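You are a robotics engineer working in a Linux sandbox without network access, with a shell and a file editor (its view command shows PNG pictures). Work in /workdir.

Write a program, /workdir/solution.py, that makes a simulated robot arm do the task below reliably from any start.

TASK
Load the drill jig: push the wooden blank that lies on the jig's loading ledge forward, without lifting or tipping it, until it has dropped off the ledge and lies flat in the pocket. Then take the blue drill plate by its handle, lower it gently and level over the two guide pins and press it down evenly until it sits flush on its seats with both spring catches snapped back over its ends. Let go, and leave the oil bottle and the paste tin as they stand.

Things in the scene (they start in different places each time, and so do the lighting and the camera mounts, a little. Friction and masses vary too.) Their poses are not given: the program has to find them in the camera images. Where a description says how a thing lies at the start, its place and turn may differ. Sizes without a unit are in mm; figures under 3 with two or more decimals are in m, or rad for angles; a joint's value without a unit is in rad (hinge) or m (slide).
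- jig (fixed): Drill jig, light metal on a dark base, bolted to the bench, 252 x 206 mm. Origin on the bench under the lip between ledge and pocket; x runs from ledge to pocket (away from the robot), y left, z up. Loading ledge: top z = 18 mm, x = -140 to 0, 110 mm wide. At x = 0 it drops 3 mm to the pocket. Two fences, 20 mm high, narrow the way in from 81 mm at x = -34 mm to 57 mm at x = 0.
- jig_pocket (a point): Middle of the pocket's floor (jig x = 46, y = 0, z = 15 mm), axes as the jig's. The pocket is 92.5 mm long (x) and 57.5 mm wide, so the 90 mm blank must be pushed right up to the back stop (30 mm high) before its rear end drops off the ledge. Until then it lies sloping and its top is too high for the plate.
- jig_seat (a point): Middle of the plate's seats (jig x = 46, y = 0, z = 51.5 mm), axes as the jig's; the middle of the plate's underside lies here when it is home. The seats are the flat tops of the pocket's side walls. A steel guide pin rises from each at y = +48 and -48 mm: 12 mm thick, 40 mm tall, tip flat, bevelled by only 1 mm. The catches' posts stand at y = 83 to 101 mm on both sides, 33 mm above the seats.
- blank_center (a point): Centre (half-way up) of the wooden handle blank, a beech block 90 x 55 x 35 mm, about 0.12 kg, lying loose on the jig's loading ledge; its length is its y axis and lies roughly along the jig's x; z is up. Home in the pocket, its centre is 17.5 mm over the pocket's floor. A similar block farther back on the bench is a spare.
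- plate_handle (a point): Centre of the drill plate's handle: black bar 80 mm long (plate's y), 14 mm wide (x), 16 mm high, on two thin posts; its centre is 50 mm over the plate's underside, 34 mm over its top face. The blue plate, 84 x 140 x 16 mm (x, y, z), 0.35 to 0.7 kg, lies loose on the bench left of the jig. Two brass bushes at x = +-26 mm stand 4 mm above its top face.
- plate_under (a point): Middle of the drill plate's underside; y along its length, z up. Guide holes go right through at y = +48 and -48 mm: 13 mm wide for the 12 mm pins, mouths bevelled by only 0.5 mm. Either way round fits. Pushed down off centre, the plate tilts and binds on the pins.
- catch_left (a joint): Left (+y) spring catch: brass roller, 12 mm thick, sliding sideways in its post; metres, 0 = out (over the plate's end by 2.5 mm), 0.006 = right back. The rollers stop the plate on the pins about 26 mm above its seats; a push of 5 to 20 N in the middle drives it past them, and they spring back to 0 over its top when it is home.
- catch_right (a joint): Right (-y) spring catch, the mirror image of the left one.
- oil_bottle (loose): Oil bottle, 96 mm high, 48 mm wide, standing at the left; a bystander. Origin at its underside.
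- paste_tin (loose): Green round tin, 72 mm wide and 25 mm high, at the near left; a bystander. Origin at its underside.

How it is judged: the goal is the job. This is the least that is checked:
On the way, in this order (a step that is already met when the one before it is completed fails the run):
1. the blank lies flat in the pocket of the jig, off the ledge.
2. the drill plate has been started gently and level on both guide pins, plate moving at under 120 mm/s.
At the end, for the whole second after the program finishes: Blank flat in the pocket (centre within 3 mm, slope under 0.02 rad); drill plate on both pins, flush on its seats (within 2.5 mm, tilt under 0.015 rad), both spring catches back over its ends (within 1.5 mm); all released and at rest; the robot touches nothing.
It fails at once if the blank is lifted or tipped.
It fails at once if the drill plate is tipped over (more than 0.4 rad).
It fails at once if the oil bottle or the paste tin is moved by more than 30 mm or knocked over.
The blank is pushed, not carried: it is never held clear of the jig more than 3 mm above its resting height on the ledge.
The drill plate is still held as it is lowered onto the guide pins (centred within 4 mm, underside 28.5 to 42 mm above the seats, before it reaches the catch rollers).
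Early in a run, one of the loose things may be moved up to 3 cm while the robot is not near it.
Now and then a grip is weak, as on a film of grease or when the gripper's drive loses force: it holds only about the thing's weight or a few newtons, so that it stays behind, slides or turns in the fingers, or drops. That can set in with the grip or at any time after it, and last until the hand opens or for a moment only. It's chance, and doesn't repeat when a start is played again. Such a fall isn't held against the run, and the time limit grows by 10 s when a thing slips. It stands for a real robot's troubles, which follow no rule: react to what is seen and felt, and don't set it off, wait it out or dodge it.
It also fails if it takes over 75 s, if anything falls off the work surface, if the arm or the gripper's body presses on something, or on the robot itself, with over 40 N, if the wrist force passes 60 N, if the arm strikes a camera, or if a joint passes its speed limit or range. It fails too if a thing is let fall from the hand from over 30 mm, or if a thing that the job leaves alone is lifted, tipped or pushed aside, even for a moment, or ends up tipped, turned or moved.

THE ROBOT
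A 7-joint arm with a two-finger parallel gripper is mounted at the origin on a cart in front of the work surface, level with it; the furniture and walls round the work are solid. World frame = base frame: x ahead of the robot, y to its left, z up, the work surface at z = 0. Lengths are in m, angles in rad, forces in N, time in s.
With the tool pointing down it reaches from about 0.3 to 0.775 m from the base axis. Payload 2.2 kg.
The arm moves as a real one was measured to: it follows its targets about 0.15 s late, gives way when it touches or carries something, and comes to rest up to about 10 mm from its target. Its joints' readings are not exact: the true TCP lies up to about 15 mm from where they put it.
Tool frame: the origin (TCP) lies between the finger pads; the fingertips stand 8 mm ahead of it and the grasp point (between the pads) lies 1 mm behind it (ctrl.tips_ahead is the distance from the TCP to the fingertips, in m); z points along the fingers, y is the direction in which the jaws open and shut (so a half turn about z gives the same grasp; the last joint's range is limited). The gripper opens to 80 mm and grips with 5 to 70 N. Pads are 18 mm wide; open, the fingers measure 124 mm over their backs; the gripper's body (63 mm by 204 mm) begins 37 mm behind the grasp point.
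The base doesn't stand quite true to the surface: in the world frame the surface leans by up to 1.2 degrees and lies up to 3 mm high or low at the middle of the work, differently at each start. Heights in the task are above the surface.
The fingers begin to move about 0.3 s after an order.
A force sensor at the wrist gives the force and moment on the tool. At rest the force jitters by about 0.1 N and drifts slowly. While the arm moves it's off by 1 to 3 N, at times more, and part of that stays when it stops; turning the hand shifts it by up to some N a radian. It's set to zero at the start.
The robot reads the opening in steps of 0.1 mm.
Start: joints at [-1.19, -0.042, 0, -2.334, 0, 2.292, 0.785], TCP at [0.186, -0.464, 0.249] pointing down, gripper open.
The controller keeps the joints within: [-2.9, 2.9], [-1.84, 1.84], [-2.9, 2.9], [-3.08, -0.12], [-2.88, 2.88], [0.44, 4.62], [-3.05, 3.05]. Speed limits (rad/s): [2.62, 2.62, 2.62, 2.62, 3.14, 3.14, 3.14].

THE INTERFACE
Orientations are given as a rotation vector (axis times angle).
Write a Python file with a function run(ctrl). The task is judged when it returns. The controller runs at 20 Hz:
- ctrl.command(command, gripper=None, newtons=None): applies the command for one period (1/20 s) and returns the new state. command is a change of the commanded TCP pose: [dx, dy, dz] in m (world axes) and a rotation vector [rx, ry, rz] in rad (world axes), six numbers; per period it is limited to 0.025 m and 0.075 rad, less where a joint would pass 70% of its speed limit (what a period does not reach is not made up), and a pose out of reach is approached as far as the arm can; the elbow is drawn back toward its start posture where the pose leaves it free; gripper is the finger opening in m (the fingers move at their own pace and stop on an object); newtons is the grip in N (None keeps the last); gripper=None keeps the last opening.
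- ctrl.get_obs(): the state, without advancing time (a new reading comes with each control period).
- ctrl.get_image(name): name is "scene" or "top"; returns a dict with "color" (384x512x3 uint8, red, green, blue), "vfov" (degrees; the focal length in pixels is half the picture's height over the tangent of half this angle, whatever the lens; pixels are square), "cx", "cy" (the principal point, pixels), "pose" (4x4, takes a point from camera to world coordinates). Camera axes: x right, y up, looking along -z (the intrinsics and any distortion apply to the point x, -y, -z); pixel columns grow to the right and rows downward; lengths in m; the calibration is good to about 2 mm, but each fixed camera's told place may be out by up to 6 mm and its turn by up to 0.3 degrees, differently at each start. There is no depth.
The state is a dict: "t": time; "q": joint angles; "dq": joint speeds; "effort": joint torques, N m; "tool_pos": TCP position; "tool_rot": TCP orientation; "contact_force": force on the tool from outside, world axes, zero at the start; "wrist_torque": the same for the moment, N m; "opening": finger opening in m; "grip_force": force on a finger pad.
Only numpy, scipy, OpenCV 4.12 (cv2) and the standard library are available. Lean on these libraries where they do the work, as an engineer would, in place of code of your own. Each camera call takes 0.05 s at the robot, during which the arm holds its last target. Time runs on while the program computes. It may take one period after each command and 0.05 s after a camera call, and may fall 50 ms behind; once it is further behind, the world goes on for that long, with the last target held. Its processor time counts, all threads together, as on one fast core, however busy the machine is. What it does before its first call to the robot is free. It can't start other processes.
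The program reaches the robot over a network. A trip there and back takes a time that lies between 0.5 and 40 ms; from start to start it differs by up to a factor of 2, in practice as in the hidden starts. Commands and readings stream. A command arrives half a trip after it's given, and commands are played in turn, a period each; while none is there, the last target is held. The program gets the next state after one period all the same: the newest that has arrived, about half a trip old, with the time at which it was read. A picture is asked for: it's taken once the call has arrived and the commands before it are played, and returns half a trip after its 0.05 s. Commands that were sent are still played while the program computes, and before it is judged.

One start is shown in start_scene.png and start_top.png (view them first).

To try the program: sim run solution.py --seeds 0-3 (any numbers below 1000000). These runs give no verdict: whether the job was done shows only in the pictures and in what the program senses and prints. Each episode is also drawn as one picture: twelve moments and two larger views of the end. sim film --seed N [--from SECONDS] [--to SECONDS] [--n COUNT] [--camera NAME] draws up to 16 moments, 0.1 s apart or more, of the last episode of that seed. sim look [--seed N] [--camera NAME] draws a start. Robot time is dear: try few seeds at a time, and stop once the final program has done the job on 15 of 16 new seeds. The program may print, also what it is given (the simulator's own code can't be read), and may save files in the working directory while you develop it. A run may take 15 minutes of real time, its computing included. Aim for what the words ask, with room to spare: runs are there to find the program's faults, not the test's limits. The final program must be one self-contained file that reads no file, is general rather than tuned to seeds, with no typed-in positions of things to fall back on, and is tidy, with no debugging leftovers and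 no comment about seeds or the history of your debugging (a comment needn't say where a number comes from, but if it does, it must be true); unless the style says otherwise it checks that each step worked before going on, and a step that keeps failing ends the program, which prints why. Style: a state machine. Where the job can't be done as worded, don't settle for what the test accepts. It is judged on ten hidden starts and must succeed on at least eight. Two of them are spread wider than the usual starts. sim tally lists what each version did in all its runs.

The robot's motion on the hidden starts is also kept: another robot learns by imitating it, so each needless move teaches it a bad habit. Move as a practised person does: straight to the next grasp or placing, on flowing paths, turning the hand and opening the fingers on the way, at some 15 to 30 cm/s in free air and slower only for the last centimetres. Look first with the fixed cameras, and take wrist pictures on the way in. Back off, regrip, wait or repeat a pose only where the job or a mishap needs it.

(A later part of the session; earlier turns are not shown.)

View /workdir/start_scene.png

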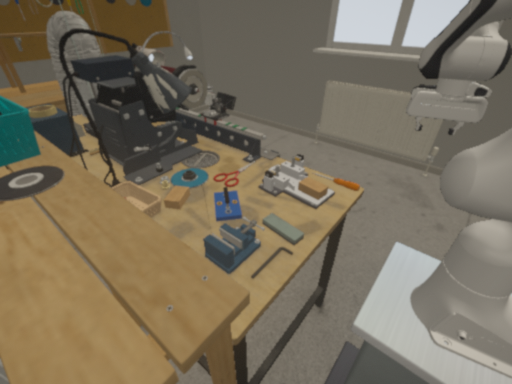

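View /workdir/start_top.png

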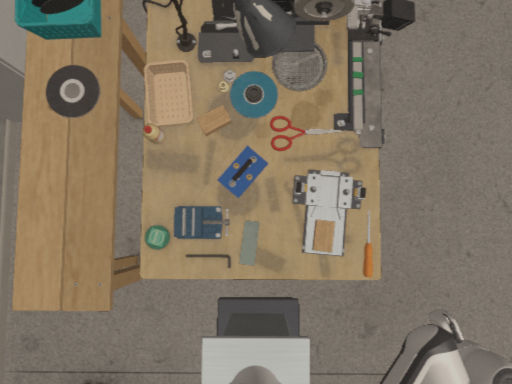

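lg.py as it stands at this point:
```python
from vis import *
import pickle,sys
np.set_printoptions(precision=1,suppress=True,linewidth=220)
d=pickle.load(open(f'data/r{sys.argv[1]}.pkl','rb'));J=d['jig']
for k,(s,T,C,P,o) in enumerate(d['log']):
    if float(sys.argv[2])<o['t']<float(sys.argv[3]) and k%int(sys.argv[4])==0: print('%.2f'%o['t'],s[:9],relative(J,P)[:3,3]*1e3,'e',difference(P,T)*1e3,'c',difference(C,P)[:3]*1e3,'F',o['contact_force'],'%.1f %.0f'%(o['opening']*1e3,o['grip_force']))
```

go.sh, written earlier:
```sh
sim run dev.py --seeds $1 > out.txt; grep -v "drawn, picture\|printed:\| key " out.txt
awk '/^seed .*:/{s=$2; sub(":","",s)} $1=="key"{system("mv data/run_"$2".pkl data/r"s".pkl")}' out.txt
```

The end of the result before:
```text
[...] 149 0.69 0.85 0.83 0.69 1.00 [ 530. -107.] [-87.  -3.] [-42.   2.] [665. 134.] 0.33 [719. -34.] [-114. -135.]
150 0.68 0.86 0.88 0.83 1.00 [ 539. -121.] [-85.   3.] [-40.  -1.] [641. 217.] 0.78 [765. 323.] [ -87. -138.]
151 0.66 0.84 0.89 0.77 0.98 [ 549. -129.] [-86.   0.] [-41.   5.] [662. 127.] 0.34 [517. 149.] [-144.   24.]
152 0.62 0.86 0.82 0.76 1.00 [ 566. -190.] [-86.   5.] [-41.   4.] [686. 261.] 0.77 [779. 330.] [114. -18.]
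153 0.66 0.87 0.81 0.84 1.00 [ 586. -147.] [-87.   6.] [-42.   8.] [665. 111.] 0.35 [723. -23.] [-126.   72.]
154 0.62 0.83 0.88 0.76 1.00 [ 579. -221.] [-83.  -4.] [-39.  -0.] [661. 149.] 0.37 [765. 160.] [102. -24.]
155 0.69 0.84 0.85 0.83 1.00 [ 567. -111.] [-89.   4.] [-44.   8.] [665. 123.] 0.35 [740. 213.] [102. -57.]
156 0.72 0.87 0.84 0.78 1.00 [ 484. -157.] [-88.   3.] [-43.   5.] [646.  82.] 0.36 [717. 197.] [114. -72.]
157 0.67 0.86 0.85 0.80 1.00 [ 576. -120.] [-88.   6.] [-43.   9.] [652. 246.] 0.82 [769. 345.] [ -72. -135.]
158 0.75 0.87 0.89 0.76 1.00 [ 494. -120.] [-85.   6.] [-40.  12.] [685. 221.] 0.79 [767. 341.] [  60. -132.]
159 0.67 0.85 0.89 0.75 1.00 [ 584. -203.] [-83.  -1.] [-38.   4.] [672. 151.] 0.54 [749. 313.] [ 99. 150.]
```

```bash
cd /workdir; (cat vis.py arm.py logic.py logwrap.py; echo USEHAND=0) > dev.py; bash go.sh 105; grep -q Traceback out.txt || { python3 lg.py 105 2.5 30 4; bash go.sh 106-108; }
```

```text
seed 105: ran (19.41 s, 0.77 s of it while the program computed)
  peaks (forces smoothed over 0.04 s; joint_speed as a share of its limit): {'wrist_N': 25.79, 'joint_speed': 0.47}
       blank score 0.84
       jig 0.66 0.85
       jig 0.66 0.86
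       hand [ 1.2  0.3 -3.   4.7  3.3  0. ] [0.52, 0.73]
       blank score 0.83
       fit 1 [-87.8  -3.2  19.7  -1.2   0.1   7.1] 707 1.00 [0.86, 0.86]
    push end [-7.6 -0.8 39.6] [-10.1   0.3   3.9]
       fit 14 [  90.4  330.7    0.4   -0.9    2.1 1844.6] 1241 0.86 [0.88, 0.66]
       fit 14 [  90.   330.5    0.2   -1.3    0.1 1848.8] 693 1.00 [0.9]
       bottle 0.75 [  69. -123.    0.]
       hand [ 2.5  0.8 -3.5 -0.5  6.   2.7] [0.57, 0.61]
       fit 1 [47.5  1.  15.1 -0.   0.2 -2.9] 610 1.00 [0.8, 0.8]
    grasp [-1.  -0.4 49.8] [-0.6  0.7  0.7]
       fit 14 [  47.5    9.2  104.5  -12.9  -65.7 3133.9] 384 0.98 [0.91, 0.87]
           [-0.   0.5  0.8  4.   0.1  9.5] -0.2
           [-0.1  0.4  0.3  3.4  0.1  9.6] 0.0
           [-0.1  0.4 -0.2  2.8  0.2  9.3] 0.4
           [-0.1  0.3 -0.8  2.3  0.2  8.8] 0.5
    on pins [  0.3   0.5 -12.4  -3.5  -1.    2. ] [-2.2  0.9  3.4]
    press [-9.4  3.4 21.8] [0.  0.1 1. ]
       fit 14 [46.1  0.1 53.5 -5.5  2.1 -4.4] 284 0.98 [0.88, 0.88]
    The jig is loaded.
1 run
2.58 reach_bla [-178.   -11.    81.6] e [ -5.4  -4.4  15.1   7.3   0.9 -29.8] c [ 14.    4.7 -22.2] F [ 0.2 -0.  -0.1] 20.0 0
2.77 reach_bla [-170.    -1.1   59.6] e [ 0.3  3.9  5.6  7.4  0.4 -4.3] c [  5.9  -4.7 -11.3] F [-0.2  0.3  0.9] 20.0 0
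2.98 reach_bla [-169.8   -4.4   48.3] e [ 0.2  0.6 -3.7  3.9  2.3 -2.4] c [ 0.1 -1.5  4.6] F [-0.4 -0.9 -0.9] 20.0 0
3.41 push_blan [-168.3   -5.8   50.5] e [ 0.9 -0.8 -0.9 -2.3 -2.1  9.8] c [0.9 0.3 0.9] F [-0.6  0.   0.1] 20.0 0
3.61 push_blan [-167.7   -5.7   50.6] e [-3.6 -1.3  3.1 -2.3 -2.6  6.2] c [ 9.3 -0.4 -5.7] F [-0.7 -0.1 -0.1] 20.0 0
3.81 push_blan [-162.1   -4.7   48.9] e [-7.4 -1.   5.8 -2.9 -3.9  2.6] c [12.5  0.3 -9.7] F [-0.7 -0.5 -0.5] 20.0 0
4.01 push_blan [-151.1   -3.1   43.7] e [-9.6 -0.1  3.6 -1.4 -4.9  0.9] c [14.1 -0.3 -8.3] F [-0.5 -0.3  0. ] 20.0 0
4.21 push_blan [-137.3   -2.5   39.4] e [-10.3  -0.3  -0.5  -0.3  -4.9  -0.1] c [14.7 -0.4 -4.3] F [-1.6 -1.2  0.1] 20.0 0
4.41 push_blan [-122.2   -2.    39.5] e [-11.   -0.8  -0.4   0.5  -4.   -0.4] c [15.8 -0.  -4.4] F [ 0.1 -0.4 -0.6] 20.0 0
4.61 push_blan [-105.9   -0.7   40.2] e [-13.1  -0.3   0.3   1.2  -2.3  -0.2] c [18.4 -0.8 -5.3] F [-0.1  0.6 -0.3] 20.0 0
4.81 push_blan [-86.7   0.2  40.4] e [-15.3   0.2   0.5   1.7  -1.3   0.1] c [21.2 -1.6 -5.9] F [-1.1  0.8 -0. ] 20.0 0
5.01 push_blan [-64.5   0.3  40.5] e [-16.8   0.3   0.7   2.   -1.1   0.1] c [23.2 -2.  -6.3] F [-0.5  0.  -0.4] 20.0 0
5.21 push_blan [-40.9   0.2  40.5] e [-13.3   0.2   0.7   2.1  -1.2   0.1] c [18.9 -1.9 -5.7] F [ 0.1  0.3 -0.1] 20.0 0
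5.41 push_blan [-22.5   0.1  39.7] e [-8.7  0.1 -0.3  1.7 -0.7  0.2] c [13.4 -1.7 -4. ] F [-1.2 -0.3 -0.7] 20.0 0
5.61 push_blan [-10.5  -0.   39.5] e [-4.9 -0.  -0.5  0.9 -0.4  0.3] c [ 8.8 -1.4 -3. ] F [-0.3 -0.1 -0.6] 20.0 0
5.81 push_blan [-7.9 -0.7 39.5] e [-9.2 -0.8 -0.4  1.1  9.7  1. ] c [13.1 -0.7 -2.8] F [-6.6  0.   1.6] 20.0 3
6.01 push_blan [-7.6 -0.8 39.6] e [ 0.1 -0.   0.   0.2  2.8  0.4] c [ 1.  -0.4  0.2] F [-12.3  -0.7   3.8] 20.0 6
6.44 reach_pla [-8.3 -0.8 39.1] e [ 3.6 -0.2 -2.1  0.6  9.3  1.2] c [-5.5  0.6  6.1] F [-1.2  0.2  1.1] 20.0 0
6.64 reach_pla [-12.5  -0.9  39.1] e [  8.3  -1.  -13.3  -2.5   7.2  -0. ] c [-14.3   2.1  19.7] F [-0.8 -0.5 -0. ] 20.0 0
6.84 reach_pla [-20.6   0.1  53.6] e [  5.3 -12.1 -22.3  -3.8  -3.7  -9.8] c [-14.   12.9  30. ] F [-0.9 -1.1 -0.3] 20.0 0
7.04 reach_pla [-23.7  15.4  83.6] e [ -4.3 -25.2 -20.2  -3.5 -18.6 -17.2] c [-1.7 25.5 27. ] F [-1.6  0.8  0.6] 20.0 0
7.24 reach_pla [-16.4  52.7 113.5] e [-13.3 -32.8  -5.1   0.9 -25.4 -23.5] c [13.5 32.3  8.2] F [ 0.3 -1.7 -0.5] 25.4 0
7.44 reach_pla [ -0.6 100.9 127.3] e [-15.9 -33.9   5.7   2.7 -26.4 -25.8] c [21.2 34.3 -6.7] F [-0.2 -1.2  2.9] 44.8 0
7.64 reach_pla [ 18.3 151.6 126.6] e [-16.1 -33.7   7.5   5.5 -25.8 -26.6] c [23.4 34.7 -9.3] F [-0.1  0.7 -0.6] 50.0 0
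7.84 reach_pla [ 38.6 202.  121.3] e [-14.9 -33.8   4.6   6.6 -23.9 -26.8] c [24.1 35.6 -7.1] F [-1.2  0.4 -1.7] 50.0 0
8.04 reach_pla [ 58.4 252.5 118.8] e [-13.3 -31.5   6.    6.8 -21.6 -24.9] c [23.6 34.5 -8.6] F [ 1.2 -0.2  1.6] 50.0 0
8.24 reach_pla [ 75.6 298.6 113.7] e [ -8.3 -17.5  12.4   5.6 -15.  -14.8] c [ 17.1  21.3 -14.4] F [ 0.6  0.1 -1.2] 50.0 0
8.44 reach_pla [ 85.7 326.1  98.7] e [-3.6 -3.8  8.9  4.  -5.7 -4.8] c [  9.8   7.  -10.7] F [-1.  -0.6 -0.8] 50.0 0
8.64 reach_pla [ 89.3 333.5  85. ] e [-0.3  2.9  2.7  3.9  1.6  0.1] c [ 6.2 -1.9 -4.6] F [-0.8  0.4  0.2] 50.0 0
8.84 reach_pla [ 89.6 329.3  80.8] e [-0.  -1.2 -1.4 -1.4  5.3 -4.4] c [ 0.9 -0.2  4. ] F [ 0.  -0.1  0.3] 50.0 0
9.28 grasp_pla [ 89.6 329.6  80.8] e [-0.2 -1.   2.9 -2.5  4.9 -3.6] c [ 5.6  1.7 -3.6] F [-0.4 -0.2  0.3] 50.0 0
9.47 grasp_pla [ 89.5 329.5  78.8] e [-0.3 -1.1 10.8 -5.6  4.  -2.5] c [  7.7   2.7 -12.2] F [0.3 0.2 0.5] 50.0 0
9.68 grasp_pla [ 88.9 329.4  66.3] e [-1.  -1.1  9.5 -7.   2.7 -1.5] c [  8.4   3.  -12.5] F [ 0.2 -0.3 -1. ] 50.0 0
9.88 grasp_pla [ 88.9 329.4  52.7] e [-1.1 -1.1  1.7 -6.5  0.9 -1.4] c [ 8.   3.9 -4.9] F [-0.1 -0.6 -0. ] 50.0 0
10.07 grasp_pla [ 89.8 329.8  48.9] e [-0.1 -0.7 -1.4 -5.2 -1.1 -1.6] c [4.9 4.6 0.3] F [-0.1 -0.4 -0.3] 50.0 0
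10.28 grasp_pla [ 90.8 330.7  50. ] e [ 0.8  0.2 -0.2  0.3 -2.  -3.4] c [1.1 2.9 1.5] F [-0.4 -0.2  0.1] 50.0 0
10.47 grasp_pla [ 90.7 331.   50.1] e [ 0.8  0.5 -0.2  3.  -1.2 -2.7] c [-1.9  0.9  2.9] F [-0.5 -0.3  0. ] 35.1 0
10.68 grasp_pla [ 90.8 330.6  50.1] e [ 0.9  0.1 -0.2  2.6 -1.3 -0.4] c [-3.  -0.   3.1] F [-0.8 -0.3 -0.4] 15.1 0
10.88 carry_pla [ 91.  330.5  50.4] e [ 1.1 -0.  -3.9 -1.  -2.9  1.6] c [-3.   0.7 14.1] F [-0.3 -0.3 -4.2] 13.5 70
11.07 carry_pla [ 92.5 331.4  56.2] e [  3.3   5.9 -14.5  -0.1  -8.9 -15.3] c [-8.6 -6.7 26.2] F [-0.5  0.7 -5.1] 13.5 70
11.28 carry_pla [ 92.6 324.9  76.6] e [  5.9  17.8 -24.5  -7.1 -12.4 -44.6] c [-15.5 -19.8  38.2] F [-1.   0.6 -4.3] 13.5 70
11.47 carry_pla [ 89.4 301.1 113.7] e [  7.3  26.7 -23.1 -13.3 -11.4 -83. ] c [-18.8 -28.9  37.5] F [-1.5  1.8 -4.3] 13.5 70
11.68 carry_pla [ 83.5 259.7 151.9] e [   7.3   28.5   -8.3  -17.2  -10.8 -108.7] c [-15.8 -29.5  21.3] F [ 0.8 -0.7 -2.9] 13.5 70
11.88 carry_pla [ 75.7 213.  170.2] e [   6.1   31.1    1.5  -14.3  -10.3 -124.4] c [-12.4 -31.1  10.3] F [ 1.6 -0.  -3.3] 13.5 70
12.07 carry_pla [ 66.5 162.3 172.6] e [   4.    33.9    5.3  -13.7    3.  -131.9] c [ -9.  -33.5   5.6] F [ 0.3  2.2 -5.5] 13.5 70
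12.28 carry_pla [ 59.3 107.9 168.5] e [   3.7   33.     2.9  -11.2    7.9 -132.7] c [ -7.2 -32.4   7.3] F [-2.7 -1.3 -3.2] 13.5 70
12.47 carry_pla [ 52.8  55.4 166.1] e [   2.9   24.4    4.4   -8.     8.7 -102.4] c [ -3.4 -24.4   4. ] F [-0.2 -0.2 -4.7] 13.5 70
12.68 carry_pla [ 46.4  15.7 163.4] e [ -0.3   9.1   6.5  -5.8   8.6 -56.1] c [ 2.6 -9.7 -1.1] F [-1.2 -1.7 -5.3] 13.5 70
12.88 carry_pla [ 43.6  -0.2 158.8] e [-2.3 -1.2  5.9 -4.1  7.7 -8.6] c [ 5.2  1.8 -1.6] F [-0.6 -1.6 -3.9] 13.5 70
13.07 start_on_ [ 44.5   0.4 153.3] e [-1.5 -0.6  1.  -2.2  5.6 -0.2] c [5.6 4.1 2.4] F [-0.2 -0.9 -4.8] 13.5 70
13.28 start_on_ [ 45.6   2.6 152.3] e [-0.4  1.6  0.   5.3  1.6 -4.8] c [5.2 1.6 3.3] F [ 0.1 -0.8 -4.1] 13.5 70
13.59 start_on_ [ 46.    2.7 152.5] e [ 0.1  2.2  0.9 10.  -1.2 -6.5] c [ 4.6 -1.8  2.3] F [-0.3 -1.1 -4. ] 13.5 70
13.79 start_on_ [ 45.9   2.  152.2] e [ 0.3  2.9  2.5 17.1 -3.  -7.4] c [ 4.  -3.4  0.4] F [-0.2 -1.  -4.2] 13.5 70
13.99 start_on_ [ 45.5   0.1 149.5] e [ 0.4  2.9  2.8 21.7 -3.8 -6.1] c [ 3.7 -4.2 -0.4] F [-0.2 -1.  -4.1] 13.5 70
14.19 start_on_ [ 45.   -2.4 145.6] e [ 0.3  1.7  1.6 15.4 -2.2  2.1] c [ 3.8 -3.4  0.5] F [-0.2 -1.  -4.5] 13.5 70
14.39 start_on_ [ 44.9  -3.8 142.6] e [ 0.2  0.7  1.2  8.1 -0.9  7.9] c [ 3.8 -2.5  1.1] F [-0.4 -0.5 -4.3] 13.5 70
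14.59 start_on_ [ 44.7  -4.2 140.5] e [0.  0.3 1.5 4.1 0.1 9.5] c [ 4.  -2.3  0.9] F [-0.7 -0.7 -4.1] 13.5 70
14.79 start_on_ [ 44.6  -4.4 138.3] e [-0.1  0.1  1.7  1.8  0.2  8.2] c [ 4.1 -2.2  0.7] F [-0.3 -0.5 -4.1] 13.5 70
14.99 start_on_ [ 44.6  -4.4 135.7] e [-0.1  0.1  1.6 -0.   0.4  5.4] c [ 4.1 -2.2  0.7] F [-0.2 -0.6 -4. ] 13.5 70
15.19 press_hom [ 44.6  -4.4 133.3] e [-0.1  0.1  1.8 -1.4  0.7  3.2] c [ 4.3 -2.2  0.5] F [-0.3 -0.3 -4. ] 13.5 70
15.39 press_hom [ 44.5  -4.4 130.1] e [-0.1  0.1  6.6 -2.4  0.4  2.4] c [ 4.7 -2.3 -4.5] F [-0.5 -0.  -3.4] 13.5 70
15.59 press_hom [ 44.9  -3.8 127.2] e [ 0.3  0.7 12.7 -3.8 -1.3  2.1] c [  4.3  -3.2 -10.6] F [-2.4  0.5  5.2] 13.5 70
15.79 press_hom [ 44.6  -3.9 124.5] e [ 0.1  0.5 19.  -4.3 -3.4  2.1] c [  4.4  -3.3 -16.9] F [-1.  -0.7  2.8] 13.5 70
15.99 press_hom [ 43.8  -4.1 104.5] e [-0.8  0.4  8.  -2.7 -1.7  2.4] c [ 7.2 -3.5 -6. ] F [ 0.6  0.5 -6. ] 13.5 70
16.19 press_hom [ 44.7  -4.3 101. ] e [ 0.1  0.2 13.5 -2.9 -4.3  2.5] c [  7.2  -3.9 -11.5] F [-5.   1.6  6.6] 13.5 70
16.39 press_hom [ 44.6  -4.3 100.8] e [ 0.1  0.2 22.3 -2.8 -3.8  2.4] c [  7.2  -4.2 -20.3] F [-7.7  2.5 15.3] 13.5 70
16.59 press_hom [ 44.5  -4.3 100.6] e [-0.   0.  -0.1 -0.1  0.1  0. ] c [ 3.7 -2.4 -3.2] F [-9.8  3.1 23.3] 13.5 70
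16.79 release [ 44.7  -4.3 101. ] e [ 0.2 -0.   0.4 -0.2 -0.6  0.1] c [ 0.8 -1.4 -2.9] F [-5.6  1.7  8.2] 13.5 70
16.99 release [ 44.4  -4.7 100.4] e [-0.2 -0.4 -0.3 -0.4  0.6 -0.5] c [ 1.3 -1.  -2.7] F [-0.3 -0.7  0.3] 19.0 0
17.19 release [43.8 -5.8 99.3] e [-0.8 -1.6 -6.8 -1.1  2.4 -2.1] c [-3.2  2.6  7.4] F [-0.1 -0.9  0.3] 38.3 0
17.39 release [ 44.7  -5.9 103.3] e [  0.2  -1.6 -21.9  -0.9  -1.5  -3.4] c [-5.   3.2 24.2] F [ 0.3 -0.8 -1. ] 44.9 0
17.59 release [ 45.7  -6.4 127.1] e [  1.4  -2.1 -20.3  -1.7  -5.3  -7. ] c [-6.2  4.2 23.8] F [-0.1 -1.   1.2] 45.0 0
17.79 release [ 44.7  -5.7 153.3] e [ 0.7 -1.5 -7.2 -2.4 -4.8 -8.9] c [-2.2  3.4 11.3] F [-0.3 -0.4  0.7] 45.0 0
17.99 release [ 45.3  -5.1 163.5] e [ 1.3 -0.9  2.  -2.  -2.7 -8. ] c [-1.8  3.1 -0.1] F [ 0.  -0.9  0.2] 45.0 0
seed 106: ran (4.37 s, 0.54 s of it while the program computed)
  peaks (forces smoothed over 0.04 s; joint_speed as a share of its limit): {'wrist_N': 1.19, 'joint_speed': 0.67}
       blank score 0.90
       jig 0.70 0.85
       jig 0.70 0.85
       hand [-1.5 -1.5  0.8  0.9  2.  -0.6] [0.6, 0.63]
       blank score 0.44
    Stopped in reach_blank: there is no blank on the jig.
seed 107: ran (24.18 s, 0.83 s of it while the program computed)
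  peaks (forces smoothed over 0.04 s; joint_speed as a share of its limit): {'wrist_N': 24.99, 'joint_speed': 0.37}
       blank score 0.82
       jig 0.65 0.86
       jig 0.65 0.84
       hand [ 0.7 -2.9 -0.9  5.9  1.9 -0.7] [0.62, 0.57]
       blank score 0.82
       fit 1 [-87.   -4.4  20.1  -0.8   0.2 123.1] 758 1.00 [0.86, 0.87]
    push end [-7.6 -0.7 39.5] [-11.1  -0.4   3. ]
       fit 14 [ 133.   289.    -0.4   -0.     0.6 1033.4] 1028 1.00 [0.89, 0.75]
       bottle 0.35 [ -99. -129.    0.]
       hand [ 3.2 -2.5 -3.   0.7  2.6 -2.1] [0.6, 0.75]
       fit 1 [47.5  1.9 15.1 -0.2  0.2 -3.5] 538 1.00 [0.79, 0.77]
    grasp [-1.2  0.1 49.4] [-0.1 -0.2  0.7]
    10.4 s: the grip is weak or the plate is caught; next: set_down
       fit 14 [ 129.7  288.8    0.4   -0.9    1.5 1019.8] 293 0.99 [0.97, 0.82]
    grasp [ 0.4 -0.3 50.6] [-0.4  0.   0.6]
       fit 14 [ 49.6   5.  104.9  -0.1   1.1  -7.4] 250 1.00 [0.93, 0.87]
    spiral 17.4167
    spiral end 19.8667 3.199590046954426
    on pins [ -0.7  -1.1 -12.4   4.5   2.6   0.1] [-1.8  1.9  6.8]
    press [-8.3  5.7 20.8] [ 0.2 -2.4  1.6]
       fit 14 [46.2  0.1 53.2 -6.3 -0.7 -3. ] 179 0.99 [0.8, 0.84]
    The jig is loaded.
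seed 108: ran (22.42 s, 0.68 s of it while the program computed)
  peaks (forces smoothed over 0.04 s; joint_speed as a share of its limit): {'wrist_N': 27.39, 'joint_speed': 0.57}
       blank score 0.81
       jig 0.62 0.87
       jig 0.62 0.85
       hand [-1.6 -2.5  4.9  5.7  1.2  0.1] [0.63, 0.65]
       blank score 0.82
       fit 1 [-88.8  -4.4  19.6  -0.7   0.2  93.9] 708 0.99 [0.82, 0.86]
    push end [-3.6 -0.7 39.5] [-10.2   1.3   2.7]
       fit 14 [ 96.1 283.6  -1.1  -1.8  -2.  181.7] 1026 1.00 [0.87, 0.83]
       bottle 0.37 [99. 78.  0.]
       hand [ 3.4 -4.  -3.2 -0.5  1.2  0.4] [0.79, 0.68]
       fit 1 [47.7  1.8 15.1 -0.3  0.1 -2. ] 559 1.00 [0.79, 0.85]
    grasp [ 1.1  1.1 49.4] [-0.9 -0.   3.3]
       fit 14 [ 47.7   1.7 103.4  -2.6   5.2  -3.1] 218 1.00 [0.72, 0.88]
           [ 0.1 -0.   0.9  0.8 -0.2 -1.6] -0.3
           [ 0.1 -0.1  0.4 -0.3  0.1 -0.3] 0.0
           [ 0.1 -0.1 -0.1 -1.1  0.3  0.9] -0.1
           [ 0.1  0.1 -0.6 -1.3  0.4  1.7] -0.2
           [ 0.2  0.2 -0.9 -1.2 -0.1  2. ] 0.4
           [ 0.4  0.2 -0.9 -0.8 -1.1  1.9] 2.9
           [ 0.5  0.2 -0.9 -0.1 -1.6  1.7] 1.9
           [ 0.6  0.3 -1.   1.  -2.1  1.4] 2.1
    spiral 14.4
    spiral end 18.0 2.61907653102716
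    on pins [  0.5  -0.3 -13.2  -3.4  -9.7  -1.4] [11.5 -8.3 -1.3]
    press [12.  -8.4 21.8] [ 1.6 -0.4 -2. ]
       fit 14 [45.9 -0.1 51.9 -4.   0.8 -0.9] 151 1.00 [0.69, 0.81]
    The jig is loaded.
3 run
```

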